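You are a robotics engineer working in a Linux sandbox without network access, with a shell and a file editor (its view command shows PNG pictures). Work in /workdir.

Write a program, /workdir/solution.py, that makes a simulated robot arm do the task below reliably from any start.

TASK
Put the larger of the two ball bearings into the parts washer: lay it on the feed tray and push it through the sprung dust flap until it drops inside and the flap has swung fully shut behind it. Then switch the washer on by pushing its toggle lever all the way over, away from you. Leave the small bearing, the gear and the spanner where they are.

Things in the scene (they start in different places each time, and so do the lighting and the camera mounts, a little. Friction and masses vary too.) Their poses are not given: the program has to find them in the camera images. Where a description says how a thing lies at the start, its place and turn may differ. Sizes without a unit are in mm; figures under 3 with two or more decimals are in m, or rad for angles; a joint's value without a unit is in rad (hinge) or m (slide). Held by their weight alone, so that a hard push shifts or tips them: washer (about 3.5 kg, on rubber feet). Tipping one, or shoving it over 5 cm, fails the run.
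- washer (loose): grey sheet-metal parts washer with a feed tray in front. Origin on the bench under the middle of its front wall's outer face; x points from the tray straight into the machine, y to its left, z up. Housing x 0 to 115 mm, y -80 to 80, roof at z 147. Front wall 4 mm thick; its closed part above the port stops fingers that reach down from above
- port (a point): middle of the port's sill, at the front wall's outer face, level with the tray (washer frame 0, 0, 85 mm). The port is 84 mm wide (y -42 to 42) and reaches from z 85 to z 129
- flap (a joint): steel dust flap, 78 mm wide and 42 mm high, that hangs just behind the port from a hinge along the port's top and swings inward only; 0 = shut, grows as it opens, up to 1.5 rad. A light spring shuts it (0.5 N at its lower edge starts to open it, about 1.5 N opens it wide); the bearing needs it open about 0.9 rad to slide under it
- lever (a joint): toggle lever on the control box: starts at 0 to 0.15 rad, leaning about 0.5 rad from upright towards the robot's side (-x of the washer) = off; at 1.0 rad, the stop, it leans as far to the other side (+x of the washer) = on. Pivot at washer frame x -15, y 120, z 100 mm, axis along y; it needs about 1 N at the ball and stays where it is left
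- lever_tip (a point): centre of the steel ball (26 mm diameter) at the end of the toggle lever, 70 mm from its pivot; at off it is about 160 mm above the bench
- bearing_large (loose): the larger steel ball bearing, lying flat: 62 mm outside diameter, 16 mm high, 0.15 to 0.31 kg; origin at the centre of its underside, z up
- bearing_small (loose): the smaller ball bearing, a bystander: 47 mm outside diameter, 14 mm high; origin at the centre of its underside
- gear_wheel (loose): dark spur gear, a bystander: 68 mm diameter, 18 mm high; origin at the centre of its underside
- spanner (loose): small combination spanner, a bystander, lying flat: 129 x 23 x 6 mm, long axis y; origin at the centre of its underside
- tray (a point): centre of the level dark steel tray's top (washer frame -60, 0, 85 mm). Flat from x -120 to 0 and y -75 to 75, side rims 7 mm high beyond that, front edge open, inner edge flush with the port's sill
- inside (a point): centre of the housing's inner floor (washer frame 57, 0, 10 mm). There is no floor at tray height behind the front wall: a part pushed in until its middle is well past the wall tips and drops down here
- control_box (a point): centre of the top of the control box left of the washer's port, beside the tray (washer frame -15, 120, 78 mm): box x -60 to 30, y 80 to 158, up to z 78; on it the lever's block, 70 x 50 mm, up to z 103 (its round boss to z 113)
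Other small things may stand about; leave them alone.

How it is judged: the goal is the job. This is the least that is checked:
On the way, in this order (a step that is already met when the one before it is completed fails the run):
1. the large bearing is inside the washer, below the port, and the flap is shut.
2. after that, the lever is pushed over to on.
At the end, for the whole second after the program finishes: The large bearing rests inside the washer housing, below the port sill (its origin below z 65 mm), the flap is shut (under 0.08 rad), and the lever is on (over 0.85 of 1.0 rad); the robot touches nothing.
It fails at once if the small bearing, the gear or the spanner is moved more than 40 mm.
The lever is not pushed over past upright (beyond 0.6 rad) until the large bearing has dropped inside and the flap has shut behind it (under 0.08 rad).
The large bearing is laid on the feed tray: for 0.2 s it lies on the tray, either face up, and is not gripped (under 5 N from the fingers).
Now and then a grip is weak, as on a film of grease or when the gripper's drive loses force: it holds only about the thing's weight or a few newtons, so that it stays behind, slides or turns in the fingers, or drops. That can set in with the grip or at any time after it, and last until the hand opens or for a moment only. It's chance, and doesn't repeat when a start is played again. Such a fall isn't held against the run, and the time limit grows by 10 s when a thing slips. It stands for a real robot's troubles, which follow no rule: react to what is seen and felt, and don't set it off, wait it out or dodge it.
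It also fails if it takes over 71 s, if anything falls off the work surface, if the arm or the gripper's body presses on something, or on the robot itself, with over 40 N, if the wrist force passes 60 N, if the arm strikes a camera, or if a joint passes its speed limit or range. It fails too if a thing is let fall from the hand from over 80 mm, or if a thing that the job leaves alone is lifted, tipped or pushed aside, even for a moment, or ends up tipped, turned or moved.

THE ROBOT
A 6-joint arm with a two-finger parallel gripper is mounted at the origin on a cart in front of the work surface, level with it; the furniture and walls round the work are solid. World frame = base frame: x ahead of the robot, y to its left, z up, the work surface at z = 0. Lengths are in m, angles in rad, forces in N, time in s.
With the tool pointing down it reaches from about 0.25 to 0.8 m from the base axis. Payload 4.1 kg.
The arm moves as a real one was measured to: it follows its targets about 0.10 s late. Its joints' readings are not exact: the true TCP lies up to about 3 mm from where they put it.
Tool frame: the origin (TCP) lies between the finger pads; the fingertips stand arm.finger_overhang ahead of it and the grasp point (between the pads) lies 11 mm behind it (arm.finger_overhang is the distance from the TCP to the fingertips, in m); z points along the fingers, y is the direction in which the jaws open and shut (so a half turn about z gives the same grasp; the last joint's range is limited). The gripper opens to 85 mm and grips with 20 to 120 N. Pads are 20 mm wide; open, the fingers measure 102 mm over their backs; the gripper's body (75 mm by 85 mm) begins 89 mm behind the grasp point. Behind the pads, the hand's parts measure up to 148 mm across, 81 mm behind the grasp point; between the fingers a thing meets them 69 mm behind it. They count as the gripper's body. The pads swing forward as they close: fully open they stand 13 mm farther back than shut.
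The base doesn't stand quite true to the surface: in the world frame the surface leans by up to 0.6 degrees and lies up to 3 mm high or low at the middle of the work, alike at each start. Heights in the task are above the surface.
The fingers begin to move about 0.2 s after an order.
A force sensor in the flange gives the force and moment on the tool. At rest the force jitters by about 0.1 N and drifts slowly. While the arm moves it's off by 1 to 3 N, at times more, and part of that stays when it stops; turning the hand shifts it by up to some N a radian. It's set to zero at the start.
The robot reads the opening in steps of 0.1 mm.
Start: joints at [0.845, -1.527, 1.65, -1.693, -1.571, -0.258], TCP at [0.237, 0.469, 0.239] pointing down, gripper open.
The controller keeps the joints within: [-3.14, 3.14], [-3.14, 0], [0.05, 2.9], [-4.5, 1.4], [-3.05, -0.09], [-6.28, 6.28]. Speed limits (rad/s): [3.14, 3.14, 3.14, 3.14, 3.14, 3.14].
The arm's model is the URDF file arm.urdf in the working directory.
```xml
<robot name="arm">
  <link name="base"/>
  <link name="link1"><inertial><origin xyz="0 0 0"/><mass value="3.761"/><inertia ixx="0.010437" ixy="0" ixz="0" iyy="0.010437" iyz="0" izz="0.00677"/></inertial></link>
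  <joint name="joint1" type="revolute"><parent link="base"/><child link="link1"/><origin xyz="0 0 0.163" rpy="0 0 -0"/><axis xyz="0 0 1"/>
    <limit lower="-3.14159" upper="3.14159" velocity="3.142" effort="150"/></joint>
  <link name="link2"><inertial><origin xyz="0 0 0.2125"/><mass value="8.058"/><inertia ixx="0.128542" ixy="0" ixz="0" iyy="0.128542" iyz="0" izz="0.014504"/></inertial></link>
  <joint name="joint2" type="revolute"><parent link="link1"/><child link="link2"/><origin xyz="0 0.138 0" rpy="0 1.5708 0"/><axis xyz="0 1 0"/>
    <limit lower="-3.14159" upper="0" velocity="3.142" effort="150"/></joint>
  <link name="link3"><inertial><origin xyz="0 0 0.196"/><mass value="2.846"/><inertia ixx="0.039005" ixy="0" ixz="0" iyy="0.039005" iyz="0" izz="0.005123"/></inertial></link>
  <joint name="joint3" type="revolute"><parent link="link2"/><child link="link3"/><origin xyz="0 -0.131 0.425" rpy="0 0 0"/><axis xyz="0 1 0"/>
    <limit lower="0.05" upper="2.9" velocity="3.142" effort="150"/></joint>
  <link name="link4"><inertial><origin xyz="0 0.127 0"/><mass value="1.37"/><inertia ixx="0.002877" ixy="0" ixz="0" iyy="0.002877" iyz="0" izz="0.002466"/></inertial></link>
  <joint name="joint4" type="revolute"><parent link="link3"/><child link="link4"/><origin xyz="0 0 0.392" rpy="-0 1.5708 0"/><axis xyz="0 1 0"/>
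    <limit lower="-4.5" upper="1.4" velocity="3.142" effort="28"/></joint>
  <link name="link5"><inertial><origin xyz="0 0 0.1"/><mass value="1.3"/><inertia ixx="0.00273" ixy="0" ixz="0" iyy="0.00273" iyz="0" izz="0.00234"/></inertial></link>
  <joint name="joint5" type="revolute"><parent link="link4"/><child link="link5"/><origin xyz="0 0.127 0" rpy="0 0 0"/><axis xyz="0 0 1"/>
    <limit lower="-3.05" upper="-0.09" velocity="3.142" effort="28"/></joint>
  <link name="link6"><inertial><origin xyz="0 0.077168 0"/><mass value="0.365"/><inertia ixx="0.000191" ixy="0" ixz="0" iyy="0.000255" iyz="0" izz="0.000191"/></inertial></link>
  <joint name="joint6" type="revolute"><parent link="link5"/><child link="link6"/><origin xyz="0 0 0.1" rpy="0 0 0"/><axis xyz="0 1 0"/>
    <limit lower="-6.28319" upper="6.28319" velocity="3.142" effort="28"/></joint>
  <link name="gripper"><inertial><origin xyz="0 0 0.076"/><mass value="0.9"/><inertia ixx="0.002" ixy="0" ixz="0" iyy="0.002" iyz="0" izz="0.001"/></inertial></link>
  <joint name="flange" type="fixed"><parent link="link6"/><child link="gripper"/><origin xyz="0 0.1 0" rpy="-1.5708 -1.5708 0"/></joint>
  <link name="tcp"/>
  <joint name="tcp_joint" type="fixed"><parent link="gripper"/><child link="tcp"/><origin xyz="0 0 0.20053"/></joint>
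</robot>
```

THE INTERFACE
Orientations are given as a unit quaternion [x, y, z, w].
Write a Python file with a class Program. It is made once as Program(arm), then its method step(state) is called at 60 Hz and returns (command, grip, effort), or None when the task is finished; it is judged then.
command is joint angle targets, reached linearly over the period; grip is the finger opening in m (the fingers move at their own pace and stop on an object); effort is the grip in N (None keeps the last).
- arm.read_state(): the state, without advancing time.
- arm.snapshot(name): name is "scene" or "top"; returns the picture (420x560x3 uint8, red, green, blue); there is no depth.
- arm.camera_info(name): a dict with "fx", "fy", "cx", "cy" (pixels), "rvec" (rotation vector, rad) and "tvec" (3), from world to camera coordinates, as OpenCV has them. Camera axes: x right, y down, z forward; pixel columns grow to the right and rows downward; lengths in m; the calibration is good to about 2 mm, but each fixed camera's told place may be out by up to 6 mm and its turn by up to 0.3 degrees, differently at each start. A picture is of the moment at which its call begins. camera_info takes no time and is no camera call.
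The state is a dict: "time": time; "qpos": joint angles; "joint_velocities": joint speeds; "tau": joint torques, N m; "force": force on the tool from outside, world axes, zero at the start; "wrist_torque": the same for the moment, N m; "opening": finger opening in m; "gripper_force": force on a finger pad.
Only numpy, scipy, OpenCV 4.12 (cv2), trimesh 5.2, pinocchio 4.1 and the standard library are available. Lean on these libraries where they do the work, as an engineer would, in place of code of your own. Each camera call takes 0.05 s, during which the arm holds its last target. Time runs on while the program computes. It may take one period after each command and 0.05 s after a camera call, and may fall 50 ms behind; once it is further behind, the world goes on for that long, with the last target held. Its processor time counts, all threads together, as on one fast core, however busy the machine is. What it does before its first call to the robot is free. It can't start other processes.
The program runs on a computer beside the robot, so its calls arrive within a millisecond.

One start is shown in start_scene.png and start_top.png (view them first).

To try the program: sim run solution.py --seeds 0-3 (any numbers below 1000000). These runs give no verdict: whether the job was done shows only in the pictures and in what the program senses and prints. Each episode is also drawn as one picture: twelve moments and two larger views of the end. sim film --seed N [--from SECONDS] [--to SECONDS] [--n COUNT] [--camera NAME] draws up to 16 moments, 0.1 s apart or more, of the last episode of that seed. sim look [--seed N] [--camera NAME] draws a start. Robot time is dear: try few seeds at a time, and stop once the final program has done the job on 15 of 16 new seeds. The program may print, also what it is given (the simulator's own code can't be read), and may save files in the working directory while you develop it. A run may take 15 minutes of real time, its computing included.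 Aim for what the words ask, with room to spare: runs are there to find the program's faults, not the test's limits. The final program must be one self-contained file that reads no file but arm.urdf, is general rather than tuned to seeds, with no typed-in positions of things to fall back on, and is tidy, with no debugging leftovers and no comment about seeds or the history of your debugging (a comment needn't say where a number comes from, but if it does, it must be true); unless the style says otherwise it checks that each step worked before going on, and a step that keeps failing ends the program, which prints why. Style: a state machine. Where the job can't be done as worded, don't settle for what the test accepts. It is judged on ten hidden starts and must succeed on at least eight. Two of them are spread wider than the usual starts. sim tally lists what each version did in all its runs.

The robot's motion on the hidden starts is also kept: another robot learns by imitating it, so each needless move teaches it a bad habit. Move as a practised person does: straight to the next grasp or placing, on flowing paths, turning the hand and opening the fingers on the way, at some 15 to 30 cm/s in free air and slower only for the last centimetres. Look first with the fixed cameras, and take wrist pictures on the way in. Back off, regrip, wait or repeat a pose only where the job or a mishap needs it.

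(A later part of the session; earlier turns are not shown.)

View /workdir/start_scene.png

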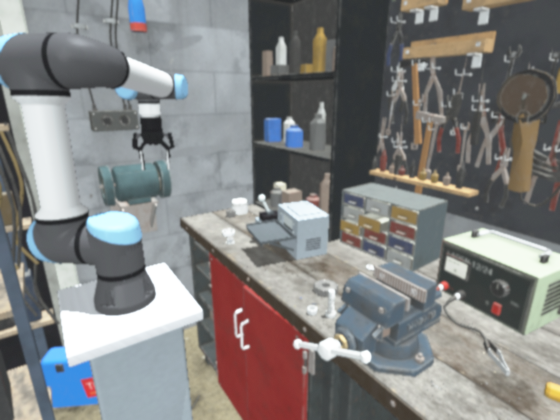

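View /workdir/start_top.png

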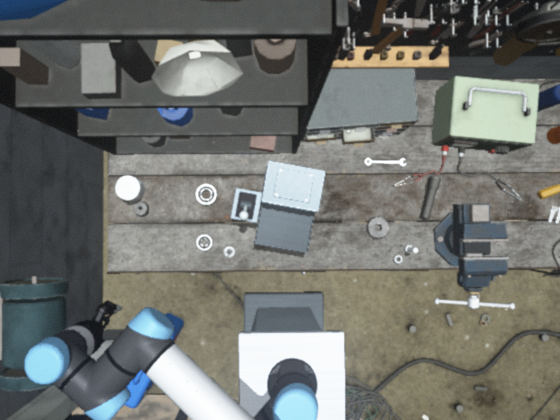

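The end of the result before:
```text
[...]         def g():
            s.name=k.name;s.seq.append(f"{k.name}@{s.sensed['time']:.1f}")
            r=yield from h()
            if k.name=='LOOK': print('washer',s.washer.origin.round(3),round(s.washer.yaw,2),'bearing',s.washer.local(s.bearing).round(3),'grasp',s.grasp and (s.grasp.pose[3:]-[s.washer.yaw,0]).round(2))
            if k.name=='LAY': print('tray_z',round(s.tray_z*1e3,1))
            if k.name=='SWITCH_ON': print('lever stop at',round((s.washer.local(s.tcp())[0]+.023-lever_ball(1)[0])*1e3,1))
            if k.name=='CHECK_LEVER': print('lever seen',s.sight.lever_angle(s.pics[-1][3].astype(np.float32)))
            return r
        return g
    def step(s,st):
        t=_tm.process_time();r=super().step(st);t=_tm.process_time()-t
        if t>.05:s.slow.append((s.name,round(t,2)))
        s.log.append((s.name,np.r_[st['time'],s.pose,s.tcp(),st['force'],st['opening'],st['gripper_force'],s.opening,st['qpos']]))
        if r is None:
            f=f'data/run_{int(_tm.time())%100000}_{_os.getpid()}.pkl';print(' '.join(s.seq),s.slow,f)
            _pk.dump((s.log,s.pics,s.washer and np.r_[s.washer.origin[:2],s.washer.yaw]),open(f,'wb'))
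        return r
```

```bash
cd /workdir; sim film --seed 5012 --from 9.3 --to 10.8 --n 16 --camera scene; sim film --seed 5000 --from 3.6 --to 6.0 --n 12 --camera scene
python3 - <<'E'
import cv2,glob,numpy as np
fs=sorted(glob.glob('pics/film_73_50*.png')+glob.glob('pics/film_81_50*.png'),key=lambda f:f[-8:])
fs=[f for f in fs if cv2.imread(f).shape[0]==1125]
print(len(fs))
for k in range(2):
    rows=[]
    for f in fs[8*k:8*k+8]:
        im=cv2.imread(f)
        s=im[70:190,100:220]; s=cv2.resize(s,(400,400),interpolation=cv2.INTER_CUBIC)
        e=im[675+140:675+380,800:1040]; e=cv2.resize(e,(400,400),interpolation=cv2.INTER_CUBIC)
        t=np.hstack([s,e]); cv2.putText(t,f[-8:-4]+' start | end',(5,22),0,.7,(0,255,255),2); rows.append(t)
    cv2.imwrite(f'pics/ends{k}.png',np.vstack([np.hstack(rows[i:i+2]) for i in range(0,8,2)]))
E
sim tally | tail -15
```

```text
picture: /workdir/pics/part_1_5012.png
picture: /workdir/pics/part_2_5000.png
16
version 1, cap.py: 4 runs, on seeds 0-3; peak wrist force 0 N, highest fall 0 mm, largest shift of a thing to be left alone 0 mm
version 2, cap.py: 30 runs, on seeds 4-27,109,111,187,199,211,234; peak wrist force 0 N, highest fall 0 mm, largest shift of a thing to be left alone 0 mm
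version 3, probe.py: 1 runs, on seeds 0; peak wrist force 28 N, highest fall 0 mm, largest shift of a thing to be left alone 0 mm
version 4, dev.py: 2 runs, on seeds 0,2; peak wrist force 19 N, highest fall 0 mm, largest shift of a thing to be left alone 0 mm
version 5, dev.py: 2 runs, on seeds 0,2; peak wrist force 12 N, highest fall 0 mm, largest shift of a thing to be left alone 0 mm
version 6, dev.py: 2 runs, on seeds 0,2; peak wrist force 12 N, highest fall 25 mm, largest shift of a thing to be left alone 0 mm
version 7, dev.py: 2 runs, on seeds 1,3; peak wrist force 23 N, highest fall 25 mm, largest shift of a thing to be left alone 0 mm
version 8, dev.py: 8 runs, on seeds 24-27,111,187,211,234; peak wrist force 16 N, highest fall 30 mm, largest shift of a thing to be left alone 1 mm
version 9, dev.py: 8 runs, on seeds 1000-1007; peak wrist force 16 N, highest fall 36 mm, largest shift of a thing to be left alone 0 mm
version 10, dev.py: 6 runs, on seeds 2000-2005; peak wrist force 17 N, highest fall 72 mm, largest shift of a thing to be left alone 0 mm
version 11, solution.py as it stands: 16 runs, on seeds 5000-5015; peak wrist force 16 N, highest fall 36 mm, largest shift of a thing to be left alone 0 mm
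```

View /workdir/pics/ends0.png

View /workdir/pics/ends1.png

View /workdir/pics/part_1_5012.png

View /workdir/pics/part_2_5000.png

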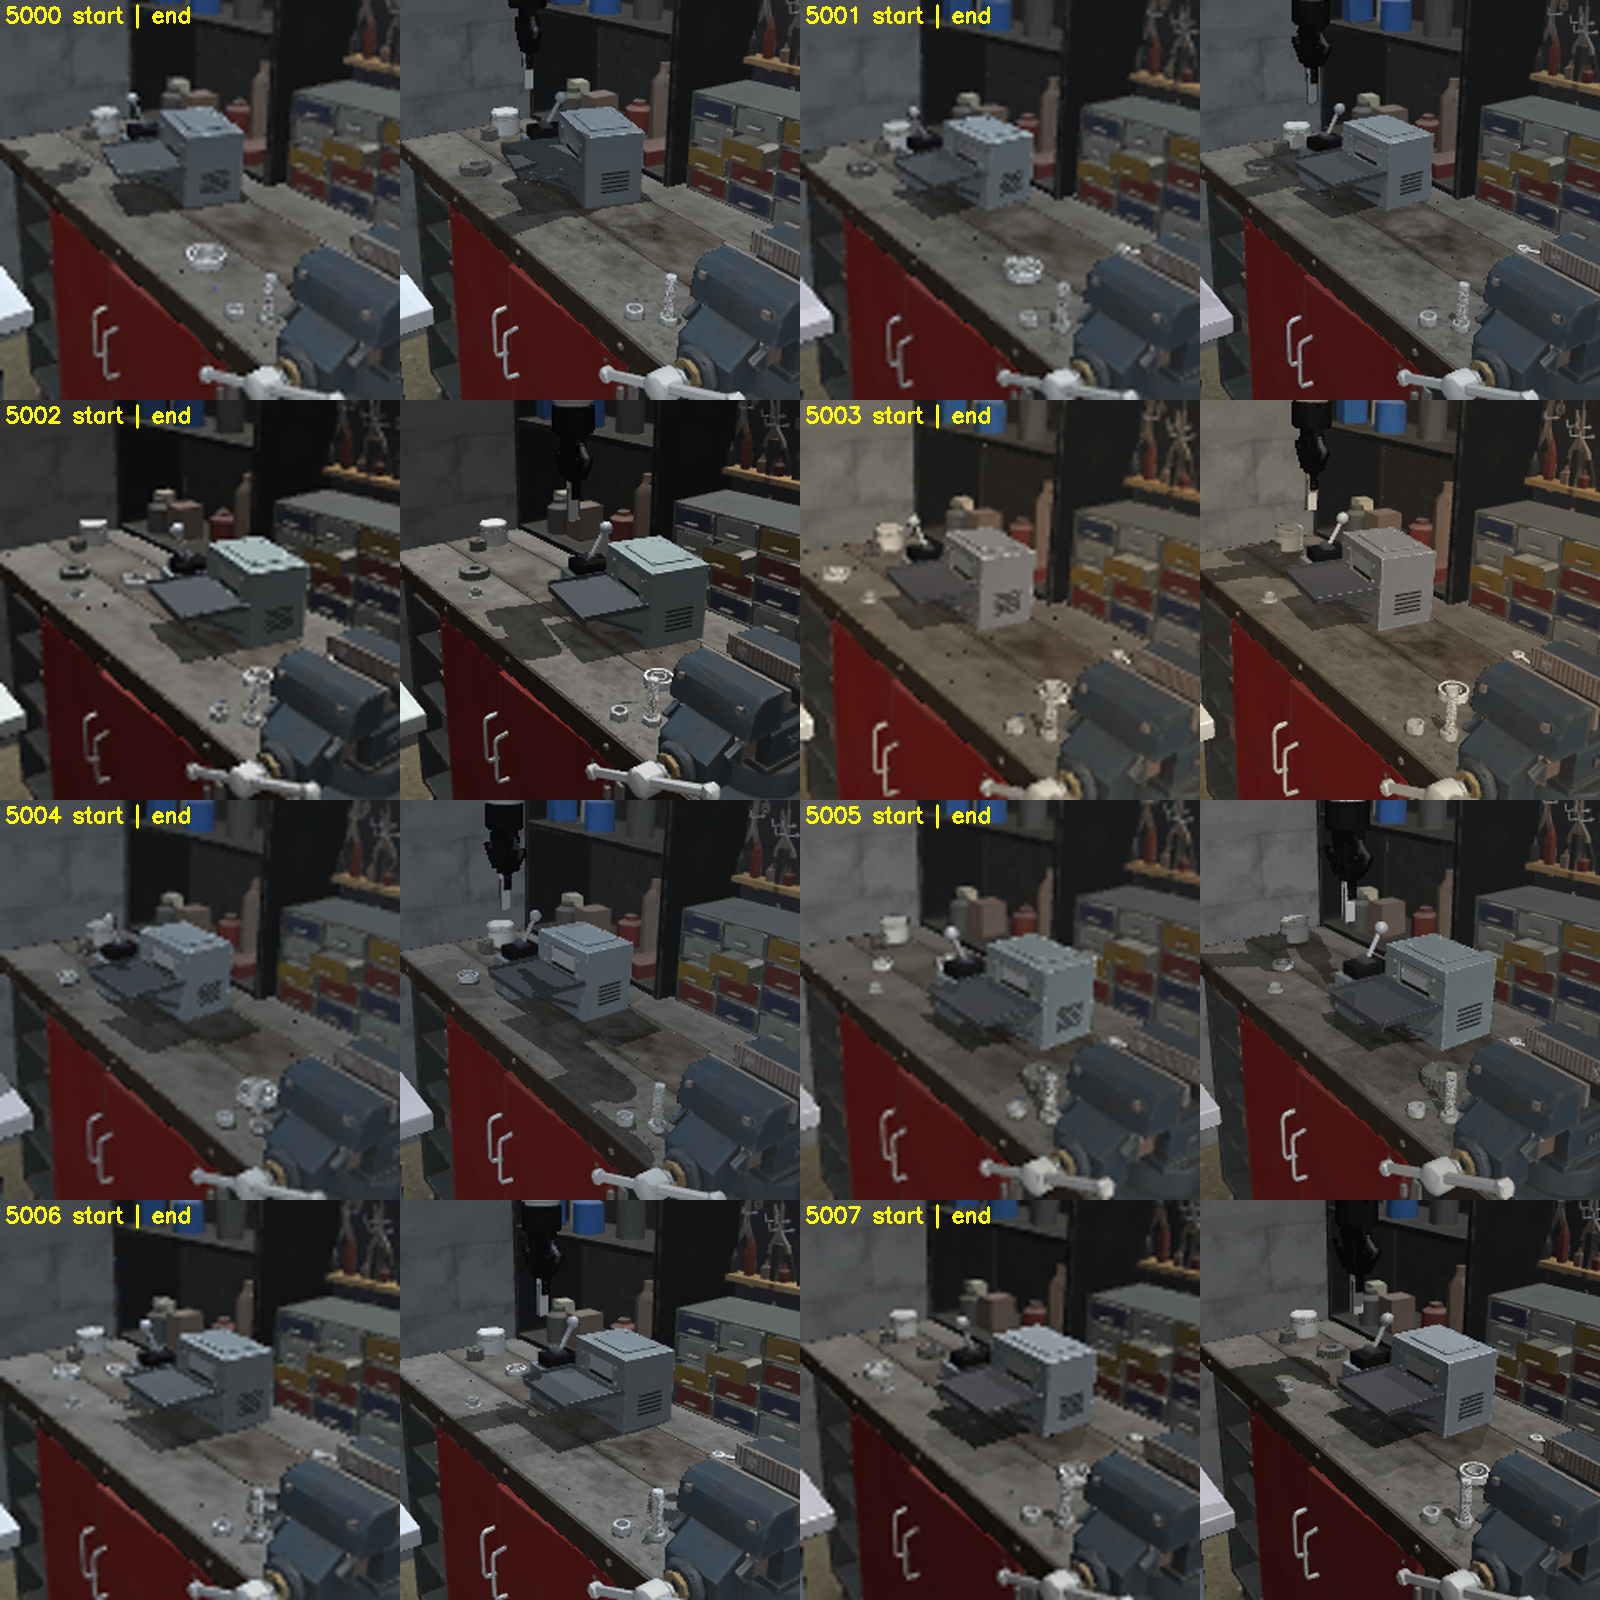

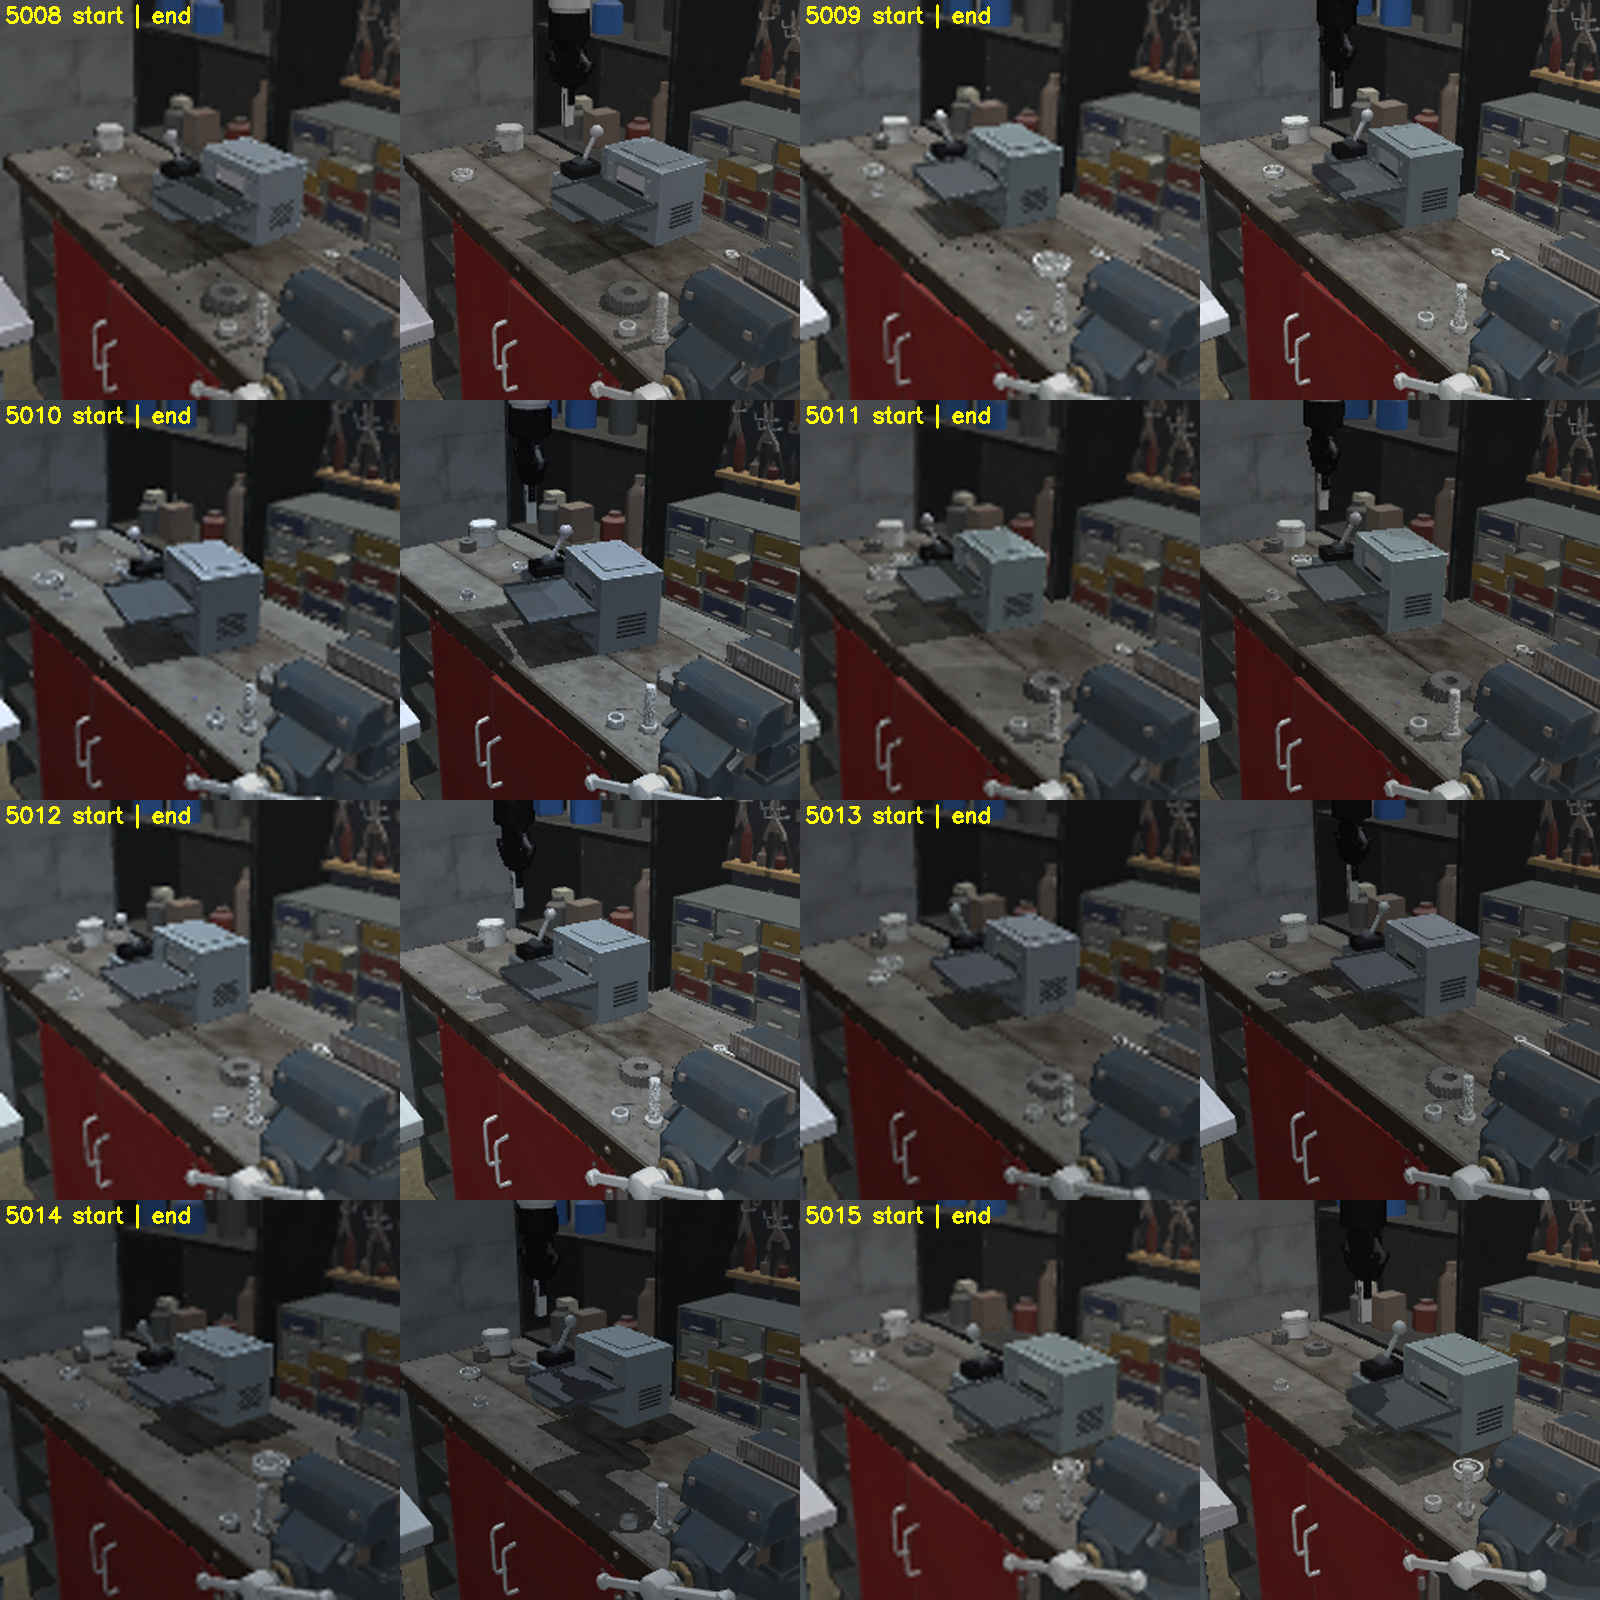

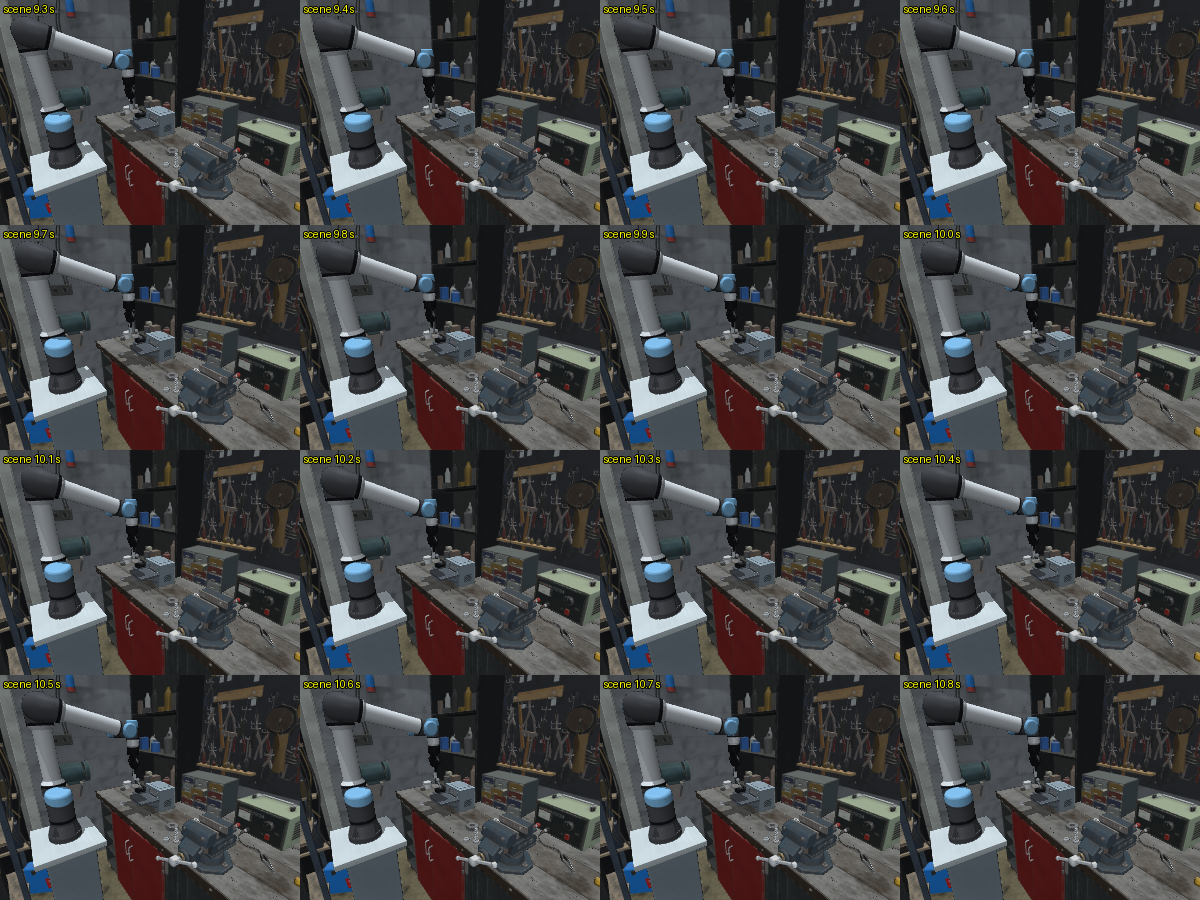

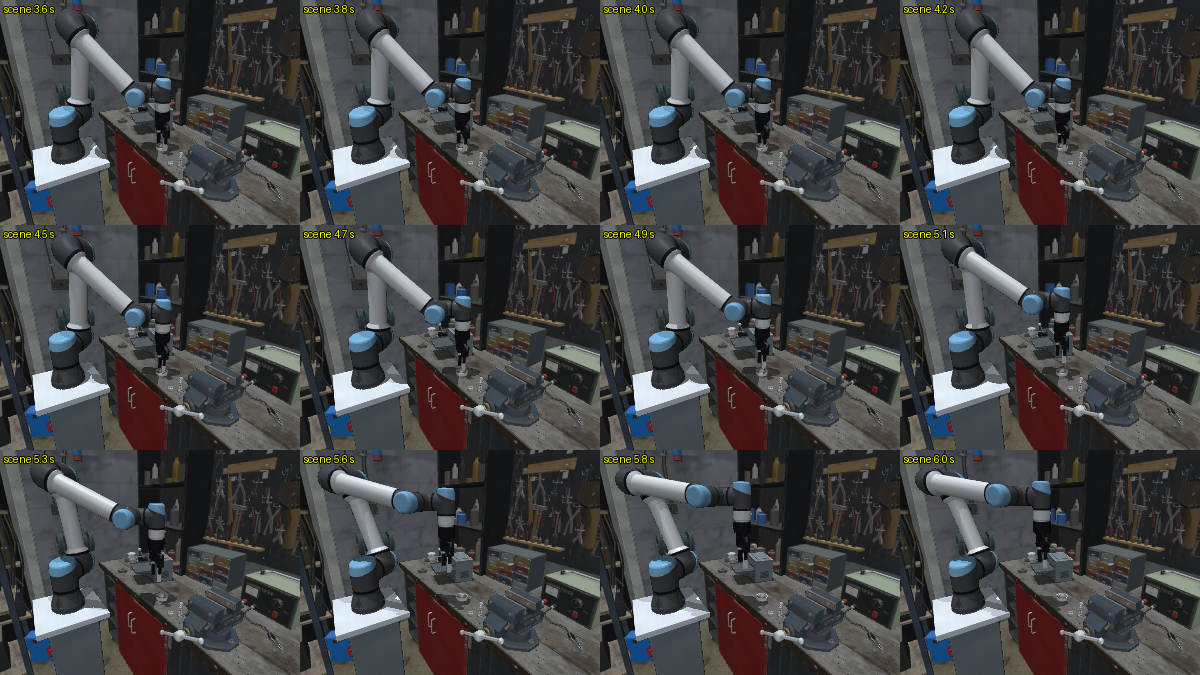

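```bash
cd /workdir; mkdir -p dev_files; for f in cap.py cap2.py probe.py dev.py wrap.txt vis.py t[1-8].py show.py ports.py data looks; do [ -e $f ] && mv $f dev_files/; done; ls; sim tally | tail -1
```

```text
arm.urdf
dev_files
pics
solution.py
start_scene.png
start_top.png
version 11, solution.py as it stands: 16 runs, on seeds 5000-5015; peak wrist force 16 N, highest fall 36 mm, largest shift of a thing to be left alone 0 mm
```

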